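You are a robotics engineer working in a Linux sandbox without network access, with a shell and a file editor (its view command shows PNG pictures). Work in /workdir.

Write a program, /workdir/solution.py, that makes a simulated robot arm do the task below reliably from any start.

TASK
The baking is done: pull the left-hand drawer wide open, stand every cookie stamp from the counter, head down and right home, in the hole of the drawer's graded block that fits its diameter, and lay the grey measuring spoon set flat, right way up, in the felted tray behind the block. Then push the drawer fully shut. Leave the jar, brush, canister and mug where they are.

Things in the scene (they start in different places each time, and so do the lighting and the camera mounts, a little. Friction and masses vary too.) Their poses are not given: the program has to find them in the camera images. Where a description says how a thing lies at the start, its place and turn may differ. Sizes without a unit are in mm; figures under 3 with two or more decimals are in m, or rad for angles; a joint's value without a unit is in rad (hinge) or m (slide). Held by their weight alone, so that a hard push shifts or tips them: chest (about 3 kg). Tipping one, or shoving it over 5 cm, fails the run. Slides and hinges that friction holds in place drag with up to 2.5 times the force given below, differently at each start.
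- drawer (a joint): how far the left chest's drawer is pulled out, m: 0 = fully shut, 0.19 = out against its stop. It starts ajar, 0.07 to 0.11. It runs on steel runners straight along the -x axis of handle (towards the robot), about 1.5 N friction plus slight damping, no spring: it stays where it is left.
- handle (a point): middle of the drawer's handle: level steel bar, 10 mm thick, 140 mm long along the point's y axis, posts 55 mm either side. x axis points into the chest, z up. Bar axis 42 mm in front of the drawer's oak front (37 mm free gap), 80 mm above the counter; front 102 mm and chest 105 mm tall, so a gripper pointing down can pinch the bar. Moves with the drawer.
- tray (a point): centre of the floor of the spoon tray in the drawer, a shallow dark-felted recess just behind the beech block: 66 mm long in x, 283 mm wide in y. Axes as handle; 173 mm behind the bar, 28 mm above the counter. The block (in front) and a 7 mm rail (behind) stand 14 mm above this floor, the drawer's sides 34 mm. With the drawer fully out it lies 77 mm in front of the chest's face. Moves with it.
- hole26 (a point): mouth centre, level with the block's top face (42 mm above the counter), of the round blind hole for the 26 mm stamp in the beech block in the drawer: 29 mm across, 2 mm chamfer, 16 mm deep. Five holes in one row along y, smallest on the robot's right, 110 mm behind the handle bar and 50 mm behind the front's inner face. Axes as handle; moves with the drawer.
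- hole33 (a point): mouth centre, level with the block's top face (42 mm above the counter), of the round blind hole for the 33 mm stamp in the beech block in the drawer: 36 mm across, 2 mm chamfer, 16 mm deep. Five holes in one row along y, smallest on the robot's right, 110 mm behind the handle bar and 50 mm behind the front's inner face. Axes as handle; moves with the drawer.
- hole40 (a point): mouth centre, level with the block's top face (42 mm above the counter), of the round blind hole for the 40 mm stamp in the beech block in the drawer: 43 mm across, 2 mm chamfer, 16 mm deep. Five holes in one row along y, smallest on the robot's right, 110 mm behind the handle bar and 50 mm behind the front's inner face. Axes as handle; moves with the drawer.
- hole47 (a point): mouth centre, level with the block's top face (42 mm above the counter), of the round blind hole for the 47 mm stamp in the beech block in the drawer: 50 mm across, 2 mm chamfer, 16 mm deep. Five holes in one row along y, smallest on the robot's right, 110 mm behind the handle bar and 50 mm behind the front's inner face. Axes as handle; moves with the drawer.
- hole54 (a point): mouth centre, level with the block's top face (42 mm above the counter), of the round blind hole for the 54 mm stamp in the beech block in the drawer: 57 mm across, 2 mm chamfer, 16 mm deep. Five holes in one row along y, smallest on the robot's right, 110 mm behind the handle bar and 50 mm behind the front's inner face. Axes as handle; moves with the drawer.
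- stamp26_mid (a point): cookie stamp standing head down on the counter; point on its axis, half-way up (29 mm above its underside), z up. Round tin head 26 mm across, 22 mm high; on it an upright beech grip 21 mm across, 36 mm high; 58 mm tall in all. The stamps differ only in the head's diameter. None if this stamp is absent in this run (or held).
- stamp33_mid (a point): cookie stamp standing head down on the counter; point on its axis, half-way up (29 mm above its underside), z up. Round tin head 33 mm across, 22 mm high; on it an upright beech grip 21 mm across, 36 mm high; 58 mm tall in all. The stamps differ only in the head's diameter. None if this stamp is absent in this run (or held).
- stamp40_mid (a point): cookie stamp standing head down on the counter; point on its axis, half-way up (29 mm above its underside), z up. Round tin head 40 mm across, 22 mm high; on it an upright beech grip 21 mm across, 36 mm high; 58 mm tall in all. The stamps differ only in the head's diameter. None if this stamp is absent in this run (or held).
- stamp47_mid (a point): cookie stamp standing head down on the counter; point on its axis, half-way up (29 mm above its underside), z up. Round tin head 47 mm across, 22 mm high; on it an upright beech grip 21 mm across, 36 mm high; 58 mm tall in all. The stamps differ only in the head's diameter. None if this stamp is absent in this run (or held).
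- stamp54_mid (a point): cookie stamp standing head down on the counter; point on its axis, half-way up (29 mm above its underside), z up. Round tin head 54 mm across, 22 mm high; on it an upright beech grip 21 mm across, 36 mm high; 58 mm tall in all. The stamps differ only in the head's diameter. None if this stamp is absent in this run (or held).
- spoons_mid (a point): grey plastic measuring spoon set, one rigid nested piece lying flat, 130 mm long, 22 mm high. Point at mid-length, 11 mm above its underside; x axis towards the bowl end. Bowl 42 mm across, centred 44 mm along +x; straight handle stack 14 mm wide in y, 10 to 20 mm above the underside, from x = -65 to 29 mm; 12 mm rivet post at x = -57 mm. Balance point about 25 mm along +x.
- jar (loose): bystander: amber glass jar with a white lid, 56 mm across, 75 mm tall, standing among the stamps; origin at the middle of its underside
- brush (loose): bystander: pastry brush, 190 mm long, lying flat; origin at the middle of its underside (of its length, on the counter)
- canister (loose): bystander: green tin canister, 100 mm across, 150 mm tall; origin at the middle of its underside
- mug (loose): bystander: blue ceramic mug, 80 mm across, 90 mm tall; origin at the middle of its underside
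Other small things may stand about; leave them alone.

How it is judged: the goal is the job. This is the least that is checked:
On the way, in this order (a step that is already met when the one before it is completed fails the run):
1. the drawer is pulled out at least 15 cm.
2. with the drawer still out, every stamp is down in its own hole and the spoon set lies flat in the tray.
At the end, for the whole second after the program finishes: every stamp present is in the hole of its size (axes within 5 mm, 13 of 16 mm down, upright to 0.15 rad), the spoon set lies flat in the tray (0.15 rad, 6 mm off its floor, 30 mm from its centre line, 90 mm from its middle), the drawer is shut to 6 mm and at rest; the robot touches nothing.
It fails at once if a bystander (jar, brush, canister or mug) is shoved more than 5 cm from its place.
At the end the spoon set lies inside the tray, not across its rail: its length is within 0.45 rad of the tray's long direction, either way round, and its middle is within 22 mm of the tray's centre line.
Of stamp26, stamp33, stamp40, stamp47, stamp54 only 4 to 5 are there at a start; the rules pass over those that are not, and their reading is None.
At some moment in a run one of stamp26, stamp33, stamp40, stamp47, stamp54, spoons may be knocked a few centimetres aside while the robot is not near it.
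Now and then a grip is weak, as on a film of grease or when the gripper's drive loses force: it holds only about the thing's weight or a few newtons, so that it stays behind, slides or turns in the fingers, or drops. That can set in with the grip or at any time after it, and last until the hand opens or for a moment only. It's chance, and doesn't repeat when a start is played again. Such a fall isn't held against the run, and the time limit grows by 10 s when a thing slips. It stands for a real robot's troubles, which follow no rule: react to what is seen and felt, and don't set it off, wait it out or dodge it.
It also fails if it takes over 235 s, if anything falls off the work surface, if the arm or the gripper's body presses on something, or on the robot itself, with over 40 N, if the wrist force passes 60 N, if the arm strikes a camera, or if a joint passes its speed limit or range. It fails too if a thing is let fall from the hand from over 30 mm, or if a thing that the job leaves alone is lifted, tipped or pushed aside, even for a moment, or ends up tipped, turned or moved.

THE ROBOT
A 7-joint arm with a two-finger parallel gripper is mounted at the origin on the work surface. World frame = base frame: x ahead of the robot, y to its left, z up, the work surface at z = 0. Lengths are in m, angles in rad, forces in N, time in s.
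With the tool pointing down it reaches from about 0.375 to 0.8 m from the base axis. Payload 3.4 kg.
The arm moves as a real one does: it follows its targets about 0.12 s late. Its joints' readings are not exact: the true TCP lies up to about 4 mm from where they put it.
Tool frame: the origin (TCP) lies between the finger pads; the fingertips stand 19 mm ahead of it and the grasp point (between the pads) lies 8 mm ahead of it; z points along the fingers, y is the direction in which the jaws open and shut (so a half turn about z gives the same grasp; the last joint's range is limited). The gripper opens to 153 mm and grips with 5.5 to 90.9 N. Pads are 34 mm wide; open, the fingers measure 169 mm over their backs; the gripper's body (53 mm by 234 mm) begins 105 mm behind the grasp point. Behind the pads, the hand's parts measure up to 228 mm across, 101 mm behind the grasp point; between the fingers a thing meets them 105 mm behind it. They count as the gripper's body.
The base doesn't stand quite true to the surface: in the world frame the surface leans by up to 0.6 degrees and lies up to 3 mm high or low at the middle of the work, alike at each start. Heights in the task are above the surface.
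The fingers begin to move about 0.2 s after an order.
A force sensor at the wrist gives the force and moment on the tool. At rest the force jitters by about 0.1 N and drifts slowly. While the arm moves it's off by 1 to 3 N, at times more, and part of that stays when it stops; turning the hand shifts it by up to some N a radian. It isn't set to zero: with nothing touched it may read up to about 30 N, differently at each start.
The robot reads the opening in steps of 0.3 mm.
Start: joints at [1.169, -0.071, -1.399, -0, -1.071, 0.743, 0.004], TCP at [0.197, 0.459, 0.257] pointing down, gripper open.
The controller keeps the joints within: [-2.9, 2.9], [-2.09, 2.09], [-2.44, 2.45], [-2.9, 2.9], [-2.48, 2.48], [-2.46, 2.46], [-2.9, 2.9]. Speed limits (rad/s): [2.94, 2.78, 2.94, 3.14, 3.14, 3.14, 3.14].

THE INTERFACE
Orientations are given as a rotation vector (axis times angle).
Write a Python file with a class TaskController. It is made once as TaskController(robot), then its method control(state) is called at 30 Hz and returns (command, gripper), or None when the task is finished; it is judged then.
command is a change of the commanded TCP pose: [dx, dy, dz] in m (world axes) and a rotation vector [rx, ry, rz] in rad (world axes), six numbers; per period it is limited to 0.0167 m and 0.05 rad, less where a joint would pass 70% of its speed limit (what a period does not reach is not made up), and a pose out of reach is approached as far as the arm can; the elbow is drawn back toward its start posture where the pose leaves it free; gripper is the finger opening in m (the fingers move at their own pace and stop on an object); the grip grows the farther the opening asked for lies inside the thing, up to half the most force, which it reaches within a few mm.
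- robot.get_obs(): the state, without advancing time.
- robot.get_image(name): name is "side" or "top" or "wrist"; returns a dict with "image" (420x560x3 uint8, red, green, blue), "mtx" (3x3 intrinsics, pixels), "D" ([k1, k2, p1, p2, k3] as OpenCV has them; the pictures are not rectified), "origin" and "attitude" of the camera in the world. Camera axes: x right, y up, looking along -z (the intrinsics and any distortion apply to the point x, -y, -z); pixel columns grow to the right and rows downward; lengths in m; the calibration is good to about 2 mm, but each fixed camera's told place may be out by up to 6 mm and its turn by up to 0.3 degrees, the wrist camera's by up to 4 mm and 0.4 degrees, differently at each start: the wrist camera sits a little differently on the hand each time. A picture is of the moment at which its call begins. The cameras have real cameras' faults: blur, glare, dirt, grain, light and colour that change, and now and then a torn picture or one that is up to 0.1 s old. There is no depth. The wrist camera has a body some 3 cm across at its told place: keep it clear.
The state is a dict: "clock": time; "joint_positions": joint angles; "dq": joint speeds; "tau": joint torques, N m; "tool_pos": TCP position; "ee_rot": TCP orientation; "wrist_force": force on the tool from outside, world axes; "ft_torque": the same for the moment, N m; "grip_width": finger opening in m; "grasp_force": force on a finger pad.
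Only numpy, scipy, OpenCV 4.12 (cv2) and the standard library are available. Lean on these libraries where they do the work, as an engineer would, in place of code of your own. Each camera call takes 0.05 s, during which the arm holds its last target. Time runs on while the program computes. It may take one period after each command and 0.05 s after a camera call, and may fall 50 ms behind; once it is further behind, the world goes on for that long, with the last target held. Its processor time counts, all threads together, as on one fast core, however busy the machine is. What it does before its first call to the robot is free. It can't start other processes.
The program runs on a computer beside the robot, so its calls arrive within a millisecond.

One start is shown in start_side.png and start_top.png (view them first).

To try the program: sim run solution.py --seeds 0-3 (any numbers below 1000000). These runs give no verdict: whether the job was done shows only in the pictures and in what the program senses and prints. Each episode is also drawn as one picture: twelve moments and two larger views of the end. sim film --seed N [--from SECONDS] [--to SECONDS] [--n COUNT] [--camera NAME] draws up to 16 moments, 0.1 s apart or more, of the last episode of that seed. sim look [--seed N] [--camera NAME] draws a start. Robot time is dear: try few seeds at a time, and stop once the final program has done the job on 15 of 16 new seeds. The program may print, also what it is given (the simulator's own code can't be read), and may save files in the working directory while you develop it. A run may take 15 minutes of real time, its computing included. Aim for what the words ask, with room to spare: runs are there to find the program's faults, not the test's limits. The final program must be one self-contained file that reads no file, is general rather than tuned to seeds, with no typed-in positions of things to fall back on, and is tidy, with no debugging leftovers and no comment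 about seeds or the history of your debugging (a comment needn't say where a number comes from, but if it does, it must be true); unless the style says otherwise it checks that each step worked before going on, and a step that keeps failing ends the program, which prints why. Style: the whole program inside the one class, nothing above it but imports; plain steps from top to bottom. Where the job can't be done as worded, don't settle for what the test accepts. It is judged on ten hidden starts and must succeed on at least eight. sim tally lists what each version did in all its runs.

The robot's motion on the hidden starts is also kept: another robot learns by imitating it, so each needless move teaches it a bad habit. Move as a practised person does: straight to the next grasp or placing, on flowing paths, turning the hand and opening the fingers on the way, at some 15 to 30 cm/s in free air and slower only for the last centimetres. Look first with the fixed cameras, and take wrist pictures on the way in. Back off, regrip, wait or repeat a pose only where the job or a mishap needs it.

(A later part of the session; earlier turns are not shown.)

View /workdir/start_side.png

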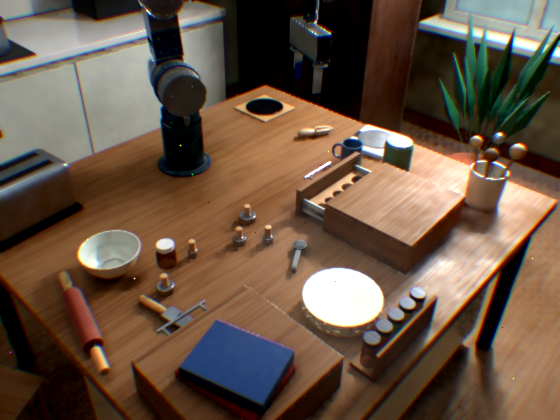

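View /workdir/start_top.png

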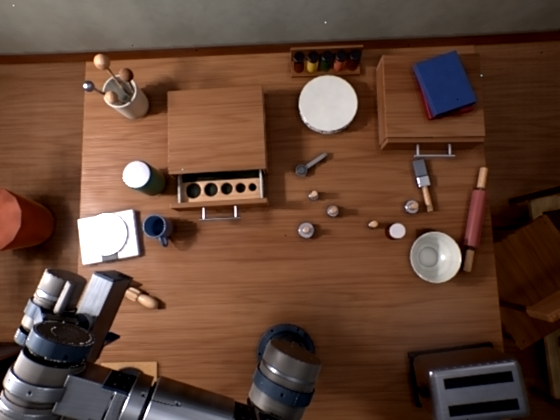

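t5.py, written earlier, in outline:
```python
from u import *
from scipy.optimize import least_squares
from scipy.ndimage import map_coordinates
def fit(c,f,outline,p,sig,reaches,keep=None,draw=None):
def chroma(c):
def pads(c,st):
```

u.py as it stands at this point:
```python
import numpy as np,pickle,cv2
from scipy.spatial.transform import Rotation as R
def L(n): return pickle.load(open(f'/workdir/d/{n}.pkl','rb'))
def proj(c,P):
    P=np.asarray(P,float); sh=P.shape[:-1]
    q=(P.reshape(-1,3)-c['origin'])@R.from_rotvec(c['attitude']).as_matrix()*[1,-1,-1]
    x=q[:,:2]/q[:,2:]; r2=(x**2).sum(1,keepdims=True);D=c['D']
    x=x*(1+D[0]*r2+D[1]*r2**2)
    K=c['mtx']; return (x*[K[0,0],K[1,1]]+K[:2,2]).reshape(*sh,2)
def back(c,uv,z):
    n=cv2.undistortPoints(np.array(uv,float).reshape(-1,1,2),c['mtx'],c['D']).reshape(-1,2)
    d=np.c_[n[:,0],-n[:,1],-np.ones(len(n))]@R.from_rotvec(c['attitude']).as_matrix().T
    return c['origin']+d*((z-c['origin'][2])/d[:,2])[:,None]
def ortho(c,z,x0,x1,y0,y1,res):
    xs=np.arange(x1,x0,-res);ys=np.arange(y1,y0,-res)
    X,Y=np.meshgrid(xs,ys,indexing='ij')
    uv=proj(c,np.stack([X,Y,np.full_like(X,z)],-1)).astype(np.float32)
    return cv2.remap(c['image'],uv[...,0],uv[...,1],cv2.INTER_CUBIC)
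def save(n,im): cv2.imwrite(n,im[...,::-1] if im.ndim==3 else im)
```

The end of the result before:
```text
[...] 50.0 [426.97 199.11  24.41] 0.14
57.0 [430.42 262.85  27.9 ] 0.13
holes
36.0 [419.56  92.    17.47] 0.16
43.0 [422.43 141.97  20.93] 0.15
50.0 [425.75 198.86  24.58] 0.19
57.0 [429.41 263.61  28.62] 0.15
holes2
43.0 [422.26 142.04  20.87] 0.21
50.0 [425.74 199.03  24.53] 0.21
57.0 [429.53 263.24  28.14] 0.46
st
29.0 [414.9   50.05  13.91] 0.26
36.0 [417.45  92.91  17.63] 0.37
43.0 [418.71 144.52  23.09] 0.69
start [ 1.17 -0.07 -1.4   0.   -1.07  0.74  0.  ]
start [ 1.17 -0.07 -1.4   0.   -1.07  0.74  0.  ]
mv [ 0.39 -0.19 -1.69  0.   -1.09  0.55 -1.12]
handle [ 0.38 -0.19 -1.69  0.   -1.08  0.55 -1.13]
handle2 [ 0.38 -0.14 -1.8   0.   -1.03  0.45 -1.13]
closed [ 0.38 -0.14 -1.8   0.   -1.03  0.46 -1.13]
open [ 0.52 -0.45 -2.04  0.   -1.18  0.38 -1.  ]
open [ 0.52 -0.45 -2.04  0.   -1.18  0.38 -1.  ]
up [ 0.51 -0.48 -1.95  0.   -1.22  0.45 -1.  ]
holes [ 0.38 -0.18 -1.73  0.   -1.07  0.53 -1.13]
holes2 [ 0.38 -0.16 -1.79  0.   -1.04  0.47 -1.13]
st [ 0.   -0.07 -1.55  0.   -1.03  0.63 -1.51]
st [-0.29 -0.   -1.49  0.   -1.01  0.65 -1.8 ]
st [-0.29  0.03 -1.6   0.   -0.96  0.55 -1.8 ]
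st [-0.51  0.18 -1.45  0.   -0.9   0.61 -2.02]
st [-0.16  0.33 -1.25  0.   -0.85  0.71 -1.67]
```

```bash
cd /workdir; cat > t6.py <<'E'
from t5 import *
a=np.linspace(0,2*np.pi,64,endpoint=False);U=np.c_[np.cos(a),np.sin(a),0*a];T=np.c_[-np.sin(a),np.cos(a),0*a]
for k in range(1,5):
    for tag,_,c,st in L(f'e{k}')[0]:
        Rt=R.from_rotvec(st['ee_rot'])
        if tag=='hover': pd=pads(c,st)[1][0]
        if tag in('closed','lift') and st['grip_width']>.015:
            f=cv2.GaussianBlur(c['image'].astype(np.float32),(0,0),.7);f=f[...,0]
            z=.058+st['tool_pos'][2]-.048
            m=U[:,1]<.3
            for sg in(1,-1):
                p,e,_=fit(c,f,lambda p:(np.array([p[0],p[1],z])+U[m]*p[2],sg*T[m]),[*st['tool_pos'][:2],.0105],np.array([.01,.01,.0003]),(14,6,3))
                if abs(p[2]-.0105)<.001 and e<.4:print(k,tag,sg,(Rt.inv().apply([p[0],p[1],z]-st['tool_pos'])*1e3).round(1),'pads',(pd*1e3).round(1),round(e,2))
E
python3 t6.py
```

```text
3 closed 1 [ -1.6   1.3 -10. ] pads [ -5.7   1.7 -12.9] 0.19
3 lift 1 [ -1.7   1.3 -10. ] pads [ -5.7   1.7 -12.9] 0.34
3 closed 1 [ -1.5   1.3 -10. ] pads [ -5.7   1.8 -12.6] 0.26
3 lift 1 [ -1.5   1.3 -10. ] pads [ -5.7   1.8 -12.6] 0.34
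```

```bash
cd /workdir; cat > solution.py <<'E'
import cv2
import numpy as np
from scipy import ndimage
from scipy.optimize import least_squares, linear_sum_assignment
from scipy.spatial.transform import Rotation


class TaskController:
    """Opens the drawer, stows the cookie stamps and the spoon set, and shuts the drawer.

    The job is a generator: every `yield` hands one command to the robot.
    """

    DT = 1 / 30
    UP = np.array([0.0, 0.0, 1.0])

    # Stamps: head radii, and the heights of the head's top and of the grip's top.
    HEADS = np.array([26, 33, 40, 47, 54]) / 2000
    HEAD_TOP, STAMP_TOP, GRIP_RADIUS = 0.022, 0.058, 0.0105

    # Drawer: x and y count from the middle of the row of holes, heights from the counter.
    HOLES = HEADS + 0.0015
    HOLE_Y = np.array([-0.113, -0.0705, -0.021, 0.0355, 0.099])
    BLOCK_TOP, HOLE_FLOOR = 0.042, 0.026
    BAR_X, BAR_Z, TRAY_X, TRAY_FLOOR, STROKE = -0.110, 0.080, 0.063, 0.028, 0.19

    # Hand: TCP heights above a thing's underside and above the counter, and openings.
    STAMP_HOLD, SPOON_HOLD, TRAVEL_Z, LOOK_Z = 0.049, 0.024, 0.165, 0.125
    STAMP_OPENING, SPOON_OPENING, BAR_OPENING = 0.046, 0.040, 0.040
    SPOON_GRASP_X = 0.002

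    TRIES = 4

    def __init__(self, robot):
        cv2.setNumThreads(1)
        self.robot = robot
        self.state = robot.get_obs()
        self.pos = np.array(self.state["tool_pos"])
        self.rot = Rotation.from_rotvec(self.state["ee_rot"])
        self.opening = self.state["grip_width"]
        self.speed = 0.0
        self.forces = []
        self.mount = None          # told pose of the wrist camera in the tool frame
        self.mount_errors = []     # how far the camera misplaces things along the jaws
        self.row = None            # the drawer: middle of the row of holes, at counter height
        self.heading = 0.0         # the drawer: direction into the chest
        self.stamps = []           # (position, head radius) of the stamps still to be stowed
        self.stowed = set()        # numbers of the holes that are filled
        self.spoons = None         # x, y, heading
        self.jar = None
        self.clutter = None        # points that the fingers keep away from
        self.steps = self.job()

    def control(self, state):
        self.state = state
        self.forces = self.forces[-5:] + [np.array(state["wrist_force"])]
        try:
            return next(self.steps, None)
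        except RuntimeError as why:
            print(f"Stopped at {state['clock']:.1f} s: {why}")
            return None

    # ------------------------------------------------------------------ the job

    def job(self):
        self.survey()
        yield from self.retry(self.open_drawer, "the drawer does not open")
        while self.stamps:
            yield from self.retry(self.stow_stamp, "a stamp does not get into its hole")
        yield from self.retry(self.stow_spoons, "the spoon set does not get into the tray")
        yield from self.retry(self.shut_drawer, "the drawer does not shut")
        print(f"Done: {len(self.stowed)} stamps and the spoon set are in the shut drawer.")

    def retry(self, step, complaint):
        for _ in range(self.TRIES):
            mishap = yield from step()
            if mishap is None:
                return
            print(f"{self.state['clock']:.1f} s: {mishap}")
        raise RuntimeError(complaint)

    def survey(self):
        top = self.picture("top")
        self.find_drawer(top)
        self.spoons = self.find_spoons(top, (0.55, -0.17), 0.3, 0.003)
        if self.spoons is None:
            raise RuntimeError("the spoon set is not to be seen")
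        self.stamps = self.find_stamps(top)
        self.ajar = self.row.copy()
        self.check_mount(self.picture("wrist"))

    def open_drawer(self):
        self.opening = self.BAR_OPENING
        yield from self.travel(self.in_drawer(self.BAR_X, 0, 0.135), self.drawer_grip())
        self.locate_holes(self.picture("wrist"), 0.012)
        bar = self.in_drawer(self.BAR_X, 0, self.BAR_Z + 0.006)
        if not (yield from self.reach_down(bar, self.drawer_grip())):
            return "the fingers met something above the handle"
        if not (yield from self.close_on(0.010)):
            return "the fingers missed the handle"
        start = self.tcp()
        inward = self.direction(self.heading)
        pulled = (self.ajar - self.row) @ inward
        at_stop = yield from self.slide(-inward, 0.072 - pulled, 0.135 - pulled)
        held = self.state["grip_width"] < 0.014
        self.row = self.row + inward * ((self.tcp() - start) @ inward)
        yield from self.release(self.BAR_OPENING - 0.006)
        self.locate_holes(self.picture("wrist"), 0.006)
        if not (at_stop and held and (self.ajar - self.row) @ inward > 0.07):
            return "the drawer did not come out to its stop"
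        return None

    def stow_stamp(self):
        # Go to the smallest stamp: the larger holes then stay in the wrist camera's view.
        self.stamps.sort(key=lambda stamp: stamp[1])
        place = self.stamps[0][0]
        grip = self.free_grip(place, self.stamps[0][1])
        self.opening = self.STAMP_OPENING
        yield from self.travel(np.r_[place[:2], self.LOOK_Z], grip)
        picture = self.picture("wrist")
        self.check_mount(picture)
        seen = self.find_stamp(picture, np.r_[place[:2], self.row[2]], 0.06)
        if seen is None:
            return "the stamp is not where it was"
        place, size = seen
        self.stamps[0] = (place, self.HEADS[size])

        # Pick it up, noting where it sits between the pads.
        if not (yield from self.reach_down(np.r_[place[:2], self.STAMP_HOLD], grip)):
            return "the fingers met something above the stamp"
        self.opening = 0.0
        yield from self.wait(0.1)
        seen = self.find_stamp(self.picture("wrist"), place, 0.008, [size])
        if seen is not None:
            place = seen[0]
        if not (yield from self.close_on(2 * self.GRIP_RADIUS)):
            return "the fingers missed the stamp"
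        along_pads = (place - self.tcp()) @ grip.apply([1, 0, 0])
        hold = self.tcp()[2]

        # Carry it over its hole and lower it in.
        grip = self.drawer_grip()
        offset = grip.apply([along_pads, 0, 0])
        over = self.in_drawer(0, self.HOLE_Y[size], 0.145) - offset
        if not (yield from self.travel(over, grip, holding=True)):
            return "the stamp slipped out of the fingers"
        self.locate_holes(self.picture("wrist"), 0.003, size)
        home = np.r_[(self.in_drawer(0, self.HOLE_Y[size], 0) - offset)[:2], hold + self.HOLE_FLOOR]
        yield from self.descend(home + 0.026 * self.UP, grip, 0.035)
        short = yield from self.set_down(home)
        if short > 0.007:
            raise RuntimeError("the stamp did not go down")
        self.stowed.add(size)
        self.stamps.pop(0)
        yield from self.release(0.040, self.look_again)
        return None

    def look_again(self):
        """Follows things that have been knocked aside since the last look."""
        top = self.picture("top")
        if self.stamps:
            fresh = self.find_stamps(top)
            costs = np.array([[np.linalg.norm((a - b)[:2]) + 4 * abs(r - s) for b, s in fresh]
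                              for a, r in self.stamps])
            for i, j in zip(*linear_sum_assignment(np.minimum(costs, 0.1))):
                if costs[i, j] < 0.1:
                    self.stamps[i] = (fresh[j][0], self.stamps[i][1])
        else:
            spoons = self.find_spoons(top, self.spoons[:2], 0.17, 0.003)
            if spoons is not None:
                self.spoons = spoons

    def stow_spoons(self):
        self.opening = self.SPOON_OPENING
        grip = self.nearest_grip(self.spoons[2], self.spoons)
        yield from self.travel(np.r_[self.spoons[:2], self.LOOK_Z], grip)
        spoons = self.locate_spoons(self.picture("wrist"), self.spoons, self.row[2])
        if spoons is None:
            return "the spoon set is not where it was"
        self.spoons = spoons
        grip = self.nearest_grip(spoons[2], spoons)
        grasp = np.r_[spoons[:2], self.SPOON_HOLD] + self.SPOON_GRASP_X * self.direction(spoons[2])
        if not (yield from self.reach_down(grasp, grip)):
            return "the fingers met something above the spoon set"
        if not (yield from self.close_on(0.014)):
            return "the fingers missed the spoon set"
        hold = self.tcp()[2]

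        grip = self.drawer_grip()
        if not (yield from self.travel(self.in_drawer(self.TRAY_X, 0, 0.12), grip, holding=True)):
            return "the spoon set slipped out of the fingers"
        home = np.r_[self.in_drawer(self.TRAY_X, 0, 0)[:2], hold + self.TRAY_FLOOR]
        yield from self.descend(home + 0.012 * self.UP, grip, 0.035)
        yield from self.set_down(home)
        yield from self.release(0.032)
        self.picture("wrist")
        return None

    def shut_drawer(self):
        inward = self.direction(self.heading)
        front = self.in_drawer(self.BAR_X - 0.028, 0, self.BAR_Z + 0.006)
        yield from self.travel(front + 0.04 * self.UP, self.drawer_grip(), opening=0.004)
        if not (yield from self.reach_down(front, self.drawer_grip())):
            return "the fingers met something in front of the handle"
        stopped = yield from self.slide(inward, self.STROKE, self.STROKE + 0.025)
        pushed = (self.tcp() - front) @ inward
        print("pushed", pushed, stopped)
        yield from self.move([self.pos - 0.02 * inward, self.pos - 0.04 * inward + 0.08 * self.UP], self.rot)
        yield from self.wait(0.15)
        return None

    # ------------------------------------------------------------------ frames

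    @staticmethod
    def direction(angle):
        return np.stack([np.cos(angle), np.sin(angle), np.zeros_like(angle)], -1)

    @staticmethod
    def pointing_down(yaw):
        return Rotation.from_euler("xz", [np.pi, yaw])

    def tcp(self):
        return np.array(self.state["tool_pos"])

    def in_drawer(self, x, y, z):
        """World position of a point of the drawer."""
        return np.r_[self.row[:2], z] + Rotation.from_euler("z", self.heading).apply([x, y, 0])

    def drawer_grip(self):
        """Jaws along the drawer's travel, wrist camera on the side of the larger holes."""
        return self.pointing_down(self.heading - np.pi / 2)

    def nearest_grip(self, yaw, place):
        """Of the two equal grasps, the one nearer to drawer_grip that the last joint can reach."""
        most = min(self.heading, np.arctan2(place[1], place[0]) - 0.5)
        return self.pointing_down(most - (most - yaw) % np.pi)

    def free_grip(self, place, radius):
        """The grasp of a stamp that turns the hand least while the fingers clear the neighbours."""
        near = self.clutter - place[:2]
        front = [self.in_drawer(x, -0.165, 0)[:2] for x in np.arange(-0.07, 0.2, 0.002)]
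        near = np.r_[near[np.linalg.norm(near, axis=1) > radius + 0.012], front - place[:2]]
        near = near[np.linalg.norm(near, axis=1) < 0.07]
        turns = np.linspace(-np.pi / 2, np.pi / 2, 19)
        costs = []
        for turn in turns:
            local = abs(near @ Rotation.from_euler("z", self.heading + turn).as_matrix()[:2, :2])
            gaps = np.linalg.norm(np.maximum(local - [self.STAMP_OPENING / 2 + 0.012, 0.017], 0), axis=1)
            costs.append(np.maximum(0.012 - gaps, 0).sum() + 0.01 * abs(turn))
        return self.nearest_grip(self.heading - np.pi / 2 + turns[np.argmin(costs)], place)

    # ------------------------------------------------------------------ moving

    def command(self, pos, rot):
        step = np.r_[pos - self.pos, (rot * self.rot.inv()).as_rotvec()]
        self.speed = np.linalg.norm(step[:3]) / self.DT
        self.pos, self.rot = pos, rot
        return step, self.opening

    def wait(self, seconds):
        for _ in range(round(seconds / self.DT)):
            yield self.command(self.pos, self.rot)

    def move(self, points, rot, end_speed=0.0, top_speed=0.3, turning=(0.0, 1.0), stop=None):
        """Follows a path with rounded corners, turning the hand over the given share of it.

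        Returns False if `stop` broke the motion off.
        """
        corners = np.array([self.pos, *points])
        path = [corners[:1]]
        t = np.linspace(0, 1, 16)[:, None]
        for i in range(1, len(corners) - 1):
            a, b, c = corners[i - 1:i + 2]
            room_in = np.linalg.norm(a - b) * (1.0 if i == 1 else 0.5)
            room_out = np.linalg.norm(c - b) * (1.0 if i == len(corners) - 2 else 0.5)
            a = b + (a - b) * min(room_in, 0.06) / (np.linalg.norm(a - b) + 1e-9)
            c = b + (c - b) * min(room_out, 0.06) / (np.linalg.norm(c - b) + 1e-9)
            path.append((1 - t) ** 2 * a + 2 * t * (1 - t) * b + t ** 2 * c)
        path = np.concatenate(path + [corners[-1:]])
        arc = np.r_[0, np.cumsum(np.linalg.norm(np.diff(path, axis=0), axis=1) + 1e-9)]
        s = np.linspace(0, arc[-1], 120)
        path = np.stack([np.interp(s, arc, axis) for axis in path.T], 1)

        first, turn = self.rot, (rot * self.rot.inv()).as_rotvec()
        if turn[2] and abs(turn[2]) > np.pi / 2:
            yaws = [np.arctan2(*r.apply([1, 0, 0])[1::-1]) for r in (first, rot)]
            wanted = np.diff((np.array(yaws) - np.pi / 2) % (-2 * np.pi))[0]
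            if wanted * turn[2] < 0:
                turn *= 1 - 2 * np.pi / np.linalg.norm(turn)
        share = np.interp(s / s[-1], turning, [0, 1])
        share = share ** 2 * (3 - 2 * share)

        bend = np.linalg.norm(np.gradient(np.gradient(path, s, axis=0), s, axis=0), axis=1)
        spin = np.gradient(share, s) * np.linalg.norm(turn)
        limit = np.minimum(top_speed, np.minimum(np.sqrt(1.2 / (bend + 1e-6)), 1.3 / (spin + 1e-6)))
        limit[0], limit[-1] = min(limit[0], self.speed), end_speed
        speed = np.sqrt((limit ** 2 + 2 * 0.8 * abs(s[:, None] - s)).min(axis=1))
        times = np.r_[0, np.cumsum(2 * np.diff(s) / (speed[1:] + speed[:-1]))]
        for now in np.linspace(0, times[-1], int(np.ceil(times[-1] / self.DT)) + 1)[1:]:
            if stop is not None and stop():
                return False
            pos = np.array([np.interp(now, times, axis) for axis in path.T])
            yield self.command(pos, Rotation.from_rotvec(turn * np.interp(now, times, share)) * first)
        return True

    def travel(self, goal, rot, holding=False, opening=None):
        """Rises, crosses over everything and starts down onto the goal. False if the load is lost."""
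        height = max(self.TRAVEL_Z, goal[2] + 0.03)
        across = np.linalg.norm((goal - self.pos)[:2])
        points = [np.r_[goal[:2], height], goal]
        if self.pos[2] < height - 0.01:
            points.insert(0, np.r_[self.pos[:2], height])
        if across < 0.01:
            points = [goal]
        rise = max(height - 0.04 - self.pos[2], 0)
        turning = (rise / (rise + across + 0.08), 0.95)

        def lost():
            if opening is not None and self.tcp()[2] > 0.12:
                self.opening = opening
            return holding and self.state["grip_width"] < 0.008

        return (yield from self.move(points, rot, 0.04, turning=turning, stop=lost))

    def descend(self, goal, rot, end_speed=0.0, stop=None):
        """Lines up over the goal in the first half of the way down."""
        above = np.r_[goal[:2], (self.pos[2] + goal[2]) / 2 + 0.2 * (self.pos[2] - goal[2])]
        return (yield from self.move([above, goal], rot, end_speed, 0.18, (0.0, 0.6), stop))

    def reach_down(self, goal, rot):
        """Brings the open fingers down around a thing. Backs off if they land on something."""
        start, zero = self.pos, np.median(self.forces, axis=0)
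        if (yield from self.descend(goal, rot, stop=lambda: self.forces[-1][2] - zero[2] > 9)):
            return True
        self.speed = 0.0
        yield from self.move([np.r_[self.pos[:2], start[2]]], self.rot)
        return False

    def close_on(self, width):
        """Shuts the fingers; True if they hold something of about this width."""
        self.opening = 0.0
        for _ in range(30):
            yield from self.wait(self.DT)
            if self.state["grasp_force"] > 20:
                break
        yield from self.wait(2 * self.DT)
        return abs(self.state["grip_width"] - width) < 0.004

    def release(self, opening, meanwhile=None):
        self.opening = opening
        yield from self.wait(self.DT)
        if meanwhile is not None:
            meanwhile()
        for _ in range(30):
            if self.state["grip_width"] > opening - 0.012:
                break
            yield from self.wait(self.DT)

    def slide(self, way, free, farthest):
        """Moves the drawer, briskly over the free distance, then gently up to a stop. True if it met one."""
        start, zero = self.pos, np.median(self.forces, axis=0)
        for _ in range(240):
            force = np.mean(self.forces[-2:], axis=0) - zero
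            drag, gone = -force @ way, (self.pos - start) @ way
            if drag > (9.0 if gone > free else 14.0):
                yield from self.move([self.tcp()], self.rot)
                return True
            if gone > farthest:
                break
            speed = min(self.speed + 0.02, 0.16, np.sqrt(0.035 ** 2 + 0.8 * max(free - gone, 0)))
            sideways = force + drag * way
            give = 0.00005 * (sideways - np.clip(sideways, -3, 3))
            yield self.command(self.pos + way * speed * self.DT + give, self.rot)
        return False

    def set_down(self, home):
        """Lowers the load until it rests, giving way to sideways forces. Returns how far short of home."""
        zero = np.median(self.forces, axis=0)
        resting, touched = 0, False
        for _ in range(120):
            force = np.mean(self.forces[-2:], axis=0) - zero
            short = self.tcp()[2] - home[2]
            resting = resting + 1 if force[2] > 4 else 0
            if resting > (1 if short < 0.006 else 15) or short < -0.008:
                break
            give = force[:2] - np.clip(force[:2], -2, 2)
            touched = touched or give.any()
            sideways = 0.00006 * give if touched else 0.12 * (home - self.tcp())[:2]
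            sink = (0.03 if short > 0.007 else 0.018) * np.clip(1 - force[2] / 7, -0.5, 1)
            yield self.command(self.pos + np.r_[sideways, -sink * self.DT], self.rot)
        yield self.command(np.r_[self.pos[:2], max(self.pos[2], self.tcp()[2] - 0.0005)], self.rot)
        self.speed = 0.0
        return self.tcp()[2] - home[2]

    # ------------------------------------------------------------------ pictures

    def picture(self, name):
        """A picture with its camera's pose (OpenCV axes) and a mask of what the hand leaves free."""
        shot = self.robot.get_image(name)
        axes = Rotation.from_rotvec(shot["attitude"]).as_matrix() * [1, -1, -1]
        picture = {"image": shot["image"], "K": np.array(shot["mtx"]), "D": np.array(shot["D"]),
                   "origin": np.array(shot["origin"]), "axes": axes,
                   "free": np.ones(shot["image"].shape[:2], np.uint8)}
        if name == "wrist":
            if self.mount is None:
                self.mount = (self.rot.inv().apply(shot["origin"] - self.tcp()), self.rot.inv().as_matrix() @ axes)
            error = np.median(self.mount_errors) if self.mount_errors else 0.0
            picture["origin"] -= error * axes @ self.mount[1][1]
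            picture["free"][315:] = 0
            half = self.state["grip_width"] / 2
            for side in (-1, 1):
                finger = [[x, side * (half + y) + error, z] for x in (-0.022, 0.02)
                          for y, z in ((-0.002, 0.019), (0.011, 0.019), (-0.002, -0.09), (0.022, -0.09))]
                outline = self.project(self.from_hand(picture), np.array(finger))
                cv2.fillConvexPoly(picture["free"], cv2.convexHull(outline.astype(np.int32)), 0)
        return picture

    def from_hand(self, picture):
        """The same wrist picture, for points given in the tool frame."""
        return dict(picture, origin=self.mount[0], axes=self.mount[1], free=np.ones_like(picture["free"]))

    @staticmethod
    def project(picture, points):
        local = (points - picture["origin"]) @ picture["axes"]
        return cv2.projectPoints(local, np.zeros(3), np.zeros(3), picture["K"], picture["D"])[0][:, 0]

    @staticmethod
    def plan_view(picture, centre, z, half, step):
        """The picture laid onto a level plane: columns along x, rows along y. Also returns the grid's corner."""
        count = 2 * round(half / step) + 1
        corner = np.array(centre[:2]) - step * (count // 2)
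        rays = picture["axes"].T @ np.c_[[step, 0, 0], [0, step, 0], np.r_[corner, z] - picture["origin"]]
        maps = cv2.initUndistortRectifyMap(picture["K"], picture["D"], np.linalg.inv(rays), np.eye(3),
                                           (count, count), cv2.CV_32FC1)
        image = cv2.remap(picture["image"], *maps, cv2.INTER_CUBIC, borderMode=cv2.BORDER_REPLICATE)
        return image, cv2.remap(picture["free"], *maps, cv2.INTER_NEAREST), corner

    @staticmethod
    def tone(image, red, blue, blur=0.8):
        """A blend of the logarithms of red and blue. Wood is red; tin, plastic and felt are not."""
        logs = np.log(cv2.GaussianBlur(image.astype(np.float32), (0, 0), blur) + 15)
        return red * logs[..., 0] + blue * logs[..., 2]

    @staticmethod
    def slopes(tone, free):
        """Downhill directions of a tone: unit vectors at clear edges, shorter at faint ones."""
        field = -np.dstack(np.gradient(tone)[::-1])
        size = np.linalg.norm(field, axis=2)
        noise = 2.5 * np.median(size[free > 0]) + 1e-4 if free.any() else 1.0
        return (field * (free / np.hypot(size, noise))[..., None]).astype(np.float32)

    @staticmethod
    def match(field, points, normals, step):
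        """For every cell, how well an outline placed there agrees with the slopes (1 at best)."""
        half = int(abs(points[:, :2]).max() / step) + 1
        cells = np.rint(points[:, :2] / step).astype(int) + half
        template = np.zeros((2 * half + 1, 2 * half + 1, field.shape[2]), np.float32)
        np.add.at(template, (cells[:, 1], cells[:, 0]), normals[:, :field.shape[2]] / len(points))
        padded = cv2.copyMakeBorder(field, half, half, half, half, cv2.BORDER_CONSTANT)
        return cv2.matchTemplate(padded, template, cv2.TM_CCORR)

    def fit(self, picture, tone, outline, guess, spread, reaches):
        """Fits a model to the edges where the tone falls outwards.

        outline(parameters) gives points and their tangents (anticlockwise as the camera sees them).
        Returns the parameters and the number of points that lie on an edge.
        """
        guess = best = np.array(guess, float)
        spread = np.array(spread)
        for reach in reaches:
            points, tangents = outline(best)
            pixels = self.project(picture, points)
            along = self.project(picture, points + 1e-4 * tangents) - pixels
            normals = along[:, ::-1] * [-1, 1] / np.linalg.norm(along, axis=1, keepdims=True)
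            offsets = np.arange(-reach, reach + 0.1, 0.25)
            probes = (pixels[:, None] + normals[:, None] * offsets[:, None]).T[::-1]
            falls = -np.gradient(ndimage.map_coordinates(tone, probes, order=1, mode="nearest"), axis=0)
            falls *= ndimage.map_coordinates(picture["free"], probes, order=0)
            strength = falls.max(axis=0)
            used = ndimage.map_coordinates(picture["free"], pixels.T[::-1], order=0) > 0
            if used.sum() < 8:
                return guess, 0
            used &= strength > max(0.25 * np.percentile(strength[used], 75), 1e-4)
            weights = np.maximum(falls - 0.6 * strength, 0) + 1e-12
            weights *= abs(offsets[:, None] - offsets[falls.argmax(axis=0)]) < 2.5
            edges = pixels + normals * (offsets @ weights / weights.sum(axis=0))[:, None]

            def misfit(parameters):
                gaps = ((self.project(picture, outline(parameters)[0]) - edges) * normals).sum(axis=1)
                return np.r_[gaps[used], (parameters - guess) / spread]

            result = least_squares(misfit, best, loss="cauchy", f_scale=max(0.5, reach / 5),
                                   x_scale=spread, max_nfev=6)
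            best = result.x
        return best, int((abs(result.fun[:used.sum()]) < 1.0).sum())

    def circle(self, count):
        """Outward normals around a level circle."""
        return self.direction(np.linspace(0, 2 * np.pi, count, endpoint=False))

    # ------------------------------------------------------------------ finding things

    def check_mount(self, picture):
        """Measures, on the blue pads, how far the wrist camera misplaces things along the jaws."""
        half = self.state["grip_width"] / 2
        points, tangents = [], []
        for side in (-1, 1):
            points += [[x, side * half, 0.013] for x in np.linspace(-0.013, 0.012, 12)]
            points += [[0.015, side * half, z] for z in np.linspace(0.010, -0.012, 12)]
            tangents += [[-side, 0, 0]] * 12 + [[0, 0, side]] * 12
        points, tangents = np.array(points), np.array(tangents)
        shift, support = self.fit(self.from_hand(picture), self.tone(picture["image"], -1, 1),
                                  lambda p: (points + p, tangents), np.zeros(3), [0.004] * 3, (12, 5, 3))
        if support > 30:
            self.mount_errors.append(shift[1])

    def find_drawer(self, top):
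        """Finds the row of five dark holes in the top picture."""
        step = 0.003
        image, free, corner = self.plan_view(top, (0.58, 0.2), self.BLOCK_TOP - 0.004, 0.3, step)
        field = self.slopes(self.tone(image, -1, 0), free)
        normals = np.tile(self.circle(40), (5, 1))
        points = normals * np.repeat(self.HOLES, 40)[:, None] + np.outer(np.repeat(self.HOLE_Y, 40), [0, 1, 0])
        found = []
        for heading in np.arange(-0.24, 0.25, 0.02):
            turn = Rotation.from_euler("z", heading)
            _, score, _, cell = cv2.minMaxLoc(self.match(field, turn.apply(points), turn.apply(normals), step))
            found.append((score, heading, cell))
        score, self.heading, cell = max(found)
        if score < 0.45:
            raise RuntimeError("the drawer's block is not to be seen")
        self.row = np.r_[corner + step * np.array(cell), 0.0]

    def locate_holes(self, picture, doubt, held=None):
        """Refines the drawer's pose on the dark floors of the empty holes in a wrist picture."""
        empty = [i for i in range(5) if i not in self.stowed and (held is None or i > held)]
        if not empty:
            return
        normals = np.tile(self.circle(32), (len(empty), 1))
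        radii, ys = np.repeat(self.HOLES[empty], 32), np.repeat(self.HOLE_Y[empty], 32)
        # The floor is bounded by the mouth on the camera's side and by the wall's foot opposite.
        to_camera = picture["origin"] - self.row - np.outer(ys, self.direction(self.heading + np.pi / 2))
        heights = np.where((normals * to_camera).sum(axis=1) > radii, self.BLOCK_TOP - 0.002, self.HOLE_FLOOR)
        tangents = np.cross(self.UP, normals)

        def outline(p):
            centres = p[:3] + np.outer(ys, self.direction(p[3] + np.pi / 2)) + np.outer(heights, self.UP)
            return centres + normals * (radii + p[4])[:, None], tangents

        spread = [doubt, doubt, min(doubt, 0.004), 2 * doubt, 0.0005]
        pose, support = self.fit(picture, self.tone(picture["image"], -1, 0), outline,
                                 [*self.row, self.heading, 0], spread, (doubt * 1400 + 2, 5, 3))
        self.note("holes", pose, support, len(empty))
        if support >= 45:
            self.row, self.heading = pose[:3], pose[3]

    def note(self, *a):
        pass

    def spoon_outline(self):
        """Points and outward normals around the spoon set, seen from above, in its own frame."""
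        round_ = self.circle(36)
        round_ = round_[round_[:, 0] > -0.88]
        xs = np.linspace(-0.063, 0.02, 22)
        points = [round_ * 0.021 + [0.044, 0, 0.022], [[x, y, 0.02] for y in (-0.007, 0.007) for x in xs],
                  [[-0.065, y, 0.02] for y in (-0.004, 0, 0.004)]]
        normals = [round_, np.repeat([[0, -1, 0], [0, 1, 0]], len(xs), axis=0), [[-1, 0, 0]] * 3]
        return np.concatenate(points), np.concatenate(normals)

    def find_spoons(self, picture, centre, half, step, floor=0.0, least=0.65):
        """Searches a square for the spoon set's outline. Returns x, y, heading or None."""
        image, free, corner = self.plan_view(picture, centre, floor + 0.02, half, step)
        field = self.slopes(self.tone(image, -1, 1), free)
        points, normals = self.spoon_outline()
        found = []
        for heading in np.arange(0, 2 * np.pi, 0.13):
            turn = Rotation.from_euler("z", heading)
            _, score, _, cell = cv2.minMaxLoc(self.match(field, turn.apply(points), turn.apply(normals), step))
            found.append((score, heading, cell))
        score, heading, cell = max(found)
        self.note("spoons", score, heading, corner + step * np.array(cell))
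        return np.r_[corner + step * np.array(cell), heading] if score > least else None

    def locate_spoons(self, picture, guess, floor):
        """The spoon set's exact x, y and heading in a wrist picture, or None."""
        guess = self.find_spoons(picture, guess[:2], 0.13, 0.0025, floor, 0.45)
        if guess is None:
            return None
        points, normals = self.spoon_outline()

        def outline(p):
            turn = Rotation.from_euler("z", p[2])
            return turn.apply(points) + [p[0], p[1], floor], turn.apply(np.cross(self.UP, normals))

        pose, support = self.fit(picture, self.tone(picture["image"], -1, 1), outline,
                                 guess, [0.005, 0.005, 0.1], (7, 4))
        self.note("spoonfit", pose, support)
        return pose if support >= 20 else guess

    def find_stamps(self, top):
        """The stamps on the counter in a top picture, as (position, head radius). Notes the clutter too."""
        step, z = 0.0025, 0.035
        image, free, corner = self.plan_view(top, (0.5, -0.22), z, 0.3, step)
        field = self.slopes(self.tone(image, -0.5, 1, 1.0), free)
        ring = self.circle(64)
        radii = np.arange(0.0125, 0.031, 0.00175)
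        scores = np.array([self.match(field, ring * radius, ring, step) for radius in radii])
        best = scores.max(axis=0)
        grey = self.tone(image, -1, 1)
        spoon_axis = self.spoons[:2] + np.outer(np.linspace(-0.06, 0.044, 8), self.direction(self.spoons[2])[:2])
        discs = []
        for i, j in np.argwhere((best == ndimage.maximum_filter(best, 15)) & (best > 0.72)):
            radius, place = radii[scores[:, i, j].argmax()], corner + step * np.array([j, i])
            cells = np.clip(np.rint(ring[:, :2] * radius / step).astype(int) + [j, i], 0, len(best) - 1)
            agreement = (field[cells[:, 1], cells[:, 0]] * ring[:, :2]).sum(axis=1)
            closed = ndimage.uniform_filter1d(agreement, 10, mode="wrap").min()
            patch = cv2.getRectSubPix(image, (11, 11), (float(j), float(i))).astype(float)
            plain = cv2.blur(patch, (3, 3)).std(axis=(0, 1)).max() / patch.mean()
            on_spoons = np.linalg.norm(spoon_axis - place, axis=1).min() < 0.018
            by_drawer = (place - self.row[:2]) @ self.direction(self.heading + np.pi / 2)[:2] > -0.17
            if not on_spoons and not by_drawer:
                self.note("disc", place, radius, best[i, j], closed, plain)
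                if closed > 0.35:
                    discs.append((np.r_[place, 0.0], radius, plain))
        if self.jar is None:
            # The jar's lid is the plainest of the large discs.
            large = [disc for disc in discs if disc[1] > 0.025]
            self.jar = min(large, key=lambda disc: disc[2])[0] if large else np.zeros(3)
            rise = grey - np.median(grey)
            lid = np.clip(np.rint((self.jar[:2] - corner) / step).astype(int), 0, len(grey) - 1)
            self.clutter = corner + step * np.argwhere(rise > 0.5 * rise[lid[1], lid[0]])[:, ::-1]
        return [(place, radius) for place, radius, _ in discs if np.linalg.norm(place - self.jar) > 0.02]

    def find_stamp(self, picture, near, doubt, sizes=None):
        """An upright stamp's position and hole number in a wrist picture, or None."""
        step = 0.001
        sizes = sizes or [i for i in range(5) if i not in self.stowed]
        z = near[2] + self.HEAD_TOP
        image, free, corner = self.plan_view(picture, near, z, doubt + 0.03, step)
        field = self.slopes(self.tone(image, -1, 1), free)
        # The grip, leaning away from the camera in the picture, hides a part of the head's rim.
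        rise = (self.STAMP_TOP - self.HEAD_TOP) / (picture["origin"][2] - near[2] - self.STAMP_TOP)
        lean = np.r_[(near - picture["origin"])[:2] * rise, 0]
        ring = self.circle(72)
        found = []
        for size in sizes:
            rim = ring * self.HEADS[size]
            shown = ring[np.linalg.norm(rim - lean, axis=1) > self.GRIP_RADIUS * (1 + rise) + 0.003]
            score = self.match(field, shown * self.HEADS[size], shown, step)
            seen = self.match(free[..., None].astype(np.float32), shown * self.HEADS[size], abs(shown) * 0 + 1, step)
            away = np.hypot(*(np.indices(score.shape) - len(score) // 2)) * step
            score = np.where(away < doubt, score / np.maximum(seen, 0.6) - 2 * away, -1)
            _, score, _, cell = cv2.minMaxLoc(score)
            found.append((score, size, cell, shown))
        score, size, cell, shown = max(found, key=lambda entry: entry[0])
        tangents = np.cross(self.UP, shown)
        head, support = self.fit(picture, self.tone(picture["image"], -1, 1),
                                 lambda p: (shown * p[2] + [p[0], p[1], z], tangents),
                                 [*(corner + step * np.array(cell)), self.HEADS[size]], [0.003, 0.003, 0.0005], (4, 3))
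        self.note("stamp", np.array([f[0] for f in found]), size, head, support, len(shown))
        if score < 0.45 or support < 15:
            return None
        return np.r_[head[:2], near[2]], size
E
cat > t7.py <<'E'
from u import *
import solution,time,sys
np.set_printoptions(precision=4,suppress=True,linewidth=160)
class Fake:
    def __init__(s,d): s.d=d
    def get_obs(s): return s.d['st']
    def get_image(s,n): return s.d[n][0]
class T(solution.TaskController):
    def note(s,*a):
        if a[0]=='disc': s.D.append(a[1:])
        else: s.N.append(a)
if __name__=='__main__':
  import glob
  for k in range(len(glob.glob('d/s*.pkl'))):
    c=T(Fake(L(f's{k}')));c.D=[];c.N=[];t=time.time();c.survey();t=time.time()-t
    print(k,round(t,2),c.row,round(c.heading,2),round(c.N[0][1],2),np.round(c.mount_errors,4),[round(r*2000) for p,r in c.stamps])
    print('    ',' '.join('%d:%d/%d/%d'%(d[1]*2000,d[2]*100,d[3]*100,d[4]*100) for d in sorted(c.D,key=lambda d:-d[3])))
E
python3 t7.py
```

```text
0 2.53 [0.535 0.164 0.   ] -0.06 0.91 [0.0007] [46, 28, 42, 56, 32, 50]
     56:98/98/20 56:97/96/0 49:96/94/18 42:95/92/14 32:94/89/16 28:89/73/20 46:82/44/12 49:77/28/13 25:78/17/29
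1 2.92 [0.607 0.179 0.   ] -0.06 0.93 [0.0015] [46, 53, 25, 25, 36, 56, 50, 42]
     56:98/97/1 49:96/94/13 56:96/93/24 42:93/88/18 35:89/70/21 25:75/60/31 53:80/57/2 25:75/53/15 46:78/42/13
2 3.11 [0.619 0.212 0.   ] 0.02 0.93 [0.0016] [56, 46, 25, 46, 25, 56, 42]
     56:98/98/0 56:97/94/13 42:95/90/21 46:95/90/19 25:94/87/28 56:84/68/2 46:74/40/11 25:81/36/34 25:78/26/41
3 2.58 [0.595 0.251 0.   ] -0.04 0.86 [] [36, 50, 56, 25]
     56:96/95/1 49:94/91/26 56:94/90/21 25:93/87/30 35:85/73/25 25:74/15/92 25:76/9/35
4 3.17 [0.619 0.137 0.   ] 0.06 0.92 [0.0033] [42, 56, 32, 36, 46, 25]
     56:98/98/0 25:98/96/32 56:97/95/25 46:95/92/28 35:91/82/33 32:79/52/30 42:80/47/5 25:78/20/27 25:73/16/42
5 3.01 [0.613 0.194 0.   ] -0.02 0.93 [-0.0001] [32, 56, 32, 25, 46]
     56:98/98/0 46:97/96/24 56:98/96/22 32:95/92/24 25:94/87/28 32:85/70/3 28:78/27/63 25:77/23/28
6 2.91 [0.532 0.209 0.   ] -0.0 0.89 [0.0007] [42, 56, 46, 36, 25, 42]
     56:96/94/1 56:95/94/14 42:91/89/15 46:93/89/14 35:92/88/18 25:82/70/26 42:72/38/7 25:74/11/31
7 2.29 [0.61  0.152 0.   ] 0.04 0.92 [0.0028] [46, 56, 50, 36, 56, 42]
     56:98/98/1 56:97/94/12 49:97/94/20 42:96/93/14 35:95/92/18 46:75/44/13 56:78/43/2 25:79/19/44
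8 2.31 [0.574 0.26  0.   ] -0.02 0.94 [0.0024] [56, 50, 56, 28, 28, 42]
     56:98/98/0 49:97/96/11 56:97/95/36 42:96/94/25 28:95/92/22 28:94/85/29 56:85/76/1 25:75/29/43 25:79/25/34
9 2.6 [0.643 0.137 0.   ] 0.04 0.88 [-0.0009] [28, 42, 32, 56]
     56:96/95/0 56:96/95/14 42:94/90/10 32:91/87/15 28:82/73/21 42:74/27/6 25:78/22/27
10 2.47 [0.583 0.131 0.   ] -0.04 0.94 [0.0042] [46, 50, 56, 25, 32, 42]
     56:98/98/0 56:97/95/10 42:95/93/15 32:94/89/20 25:88/77/26 49:79/65/2 46:73/37/16 25:76/16/32
11 2.25 [0.568 0.2   0.   ] -0.04 0.92 [-0.0006] [36, 53, 25, 46, 28, 56]
     56:97/96/0 56:97/95/18 25:95/94/17 46:94/90/18 28:92/82/19 53:82/72/3 35:81/66/4 25:81/34/20 25:74/21/34
12 3.18 [0.58  0.197 0.   ] -0.04 0.9 [0.0013] [39, 36, 50, 56, 25, 42]
     56:98/96/0 56:96/95/24 42:95/92/19 49:95/91/14 35:93/89/24 25:94/88/27 39:82/71/3 25:77/20/85 46:73/9/3 25:74/6/29
13 3.53 [0.589 0.233 0.   ] -0.06 0.94 [0.0046] [36, 53, 46, 36, 25, 42]
     56:98/98/0 46:97/95/17 42:96/95/28 25:89/85/26 35:90/76/34 35:83/67/4 53:80/63/2 25:78/23/31 25:72/15/86 28:75/11/66
14 3.49 [0.544 0.176 0.   ] -0.02 0.91 [-0.0014] [39, 53, 56, 25, 32, 42]
     56:97/97/1 56:96/94/19 42:94/91/16 32:92/89/23 25:90/86/26 39:83/69/6 53:75/64/3 25:77/32/28
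15 2.53 [0.613 0.194 0.   ] 0.04 0.93 [0.0001] [46, 53, 42, 46, 56, 25]
     56:98/98/0 56:97/95/25 42:95/94/21 46:95/93/14 25:94/87/27 53:79/61/3 46:78/44/13 25:74/25/71 25:77/18/38
16 2.78 [0.589 0.191 0.   ] -0.02 0.88 [0.0013] [42, 25, 56, 50, 42]
     56:97/96/1 56:95/93/25 49:96/93/25 42:96/91/36 25:81/66/34 42:81/57/3 25:74/11/36
17 2.46 [0.523 0.191 0.   ] -0.0 0.94 [0.0023] [56, 56, 42, 25, 50]
     56:98/96/1 49:97/96/15 42:96/95/15 56:95/92/10 25:88/79/25 56:83/65/2 42:72/33/10 25:79/15/38
18 2.33 [0.535 0.23  0.   ] -0.04 0.94 [0.0004] [42, 50, 25, 39, 56, 25]
     56:98/98/0 56:97/97/16 25:97/94/28 25:91/85/24 39:92/84/23 49:78/54/1 42:80/46/2 25:75/8/25
19 2.43 [0.64  0.191 0.   ] -0.04 0.93 [0.0036] [42, 53, 25, 50, 32, 39]
     56:98/97/1 49:97/95/12 39:94/91/22 32:87/77/28 25:86/73/26 53:81/64/2 42:77/40/13 25:74/5/36
20 2.53 [0.61  0.179 0.   ] 0.02 0.93 [0.0014] [42, 50, 56, 32, 42]
     56:97/97/0 56:97/97/12 49:97/95/12 42:96/95/13 32:92/83/26 42:83/51/8 49:76/27/3 25:78/24/33
21 3.52 [0.646 0.167 0.   ] -0.04 0.95 [0.0011] [39, 46, 53, 32]
     56:98/97/0 46:96/93/21 53:96/93/11 32:91/83/24 39:90/83/22 25:76/14/29
22 2.32 [0.574 0.203 0.   ] 0.02 0.95 [0.001] [50, 36, 25, 42, 56, 25, 25, 32]
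     56:99/98/2 56:98/97/11 42:97/96/22 32:96/91/21 25:94/91/22 35:88/78/8 49:80/56/3 25:72/49/16 25:72/36/23 25:77/22/30
23 2.16 [0.58  0.206 0.   ] -0.04 0.93 [0.0011] [46, 50, 42, 25, 50, 56]
     56:98/97/1 56:98/97/22 49:97/96/14 42:93/89/39 25:86/74/35 49:80/69/2 46:75/46/21 25:76/14/37
```

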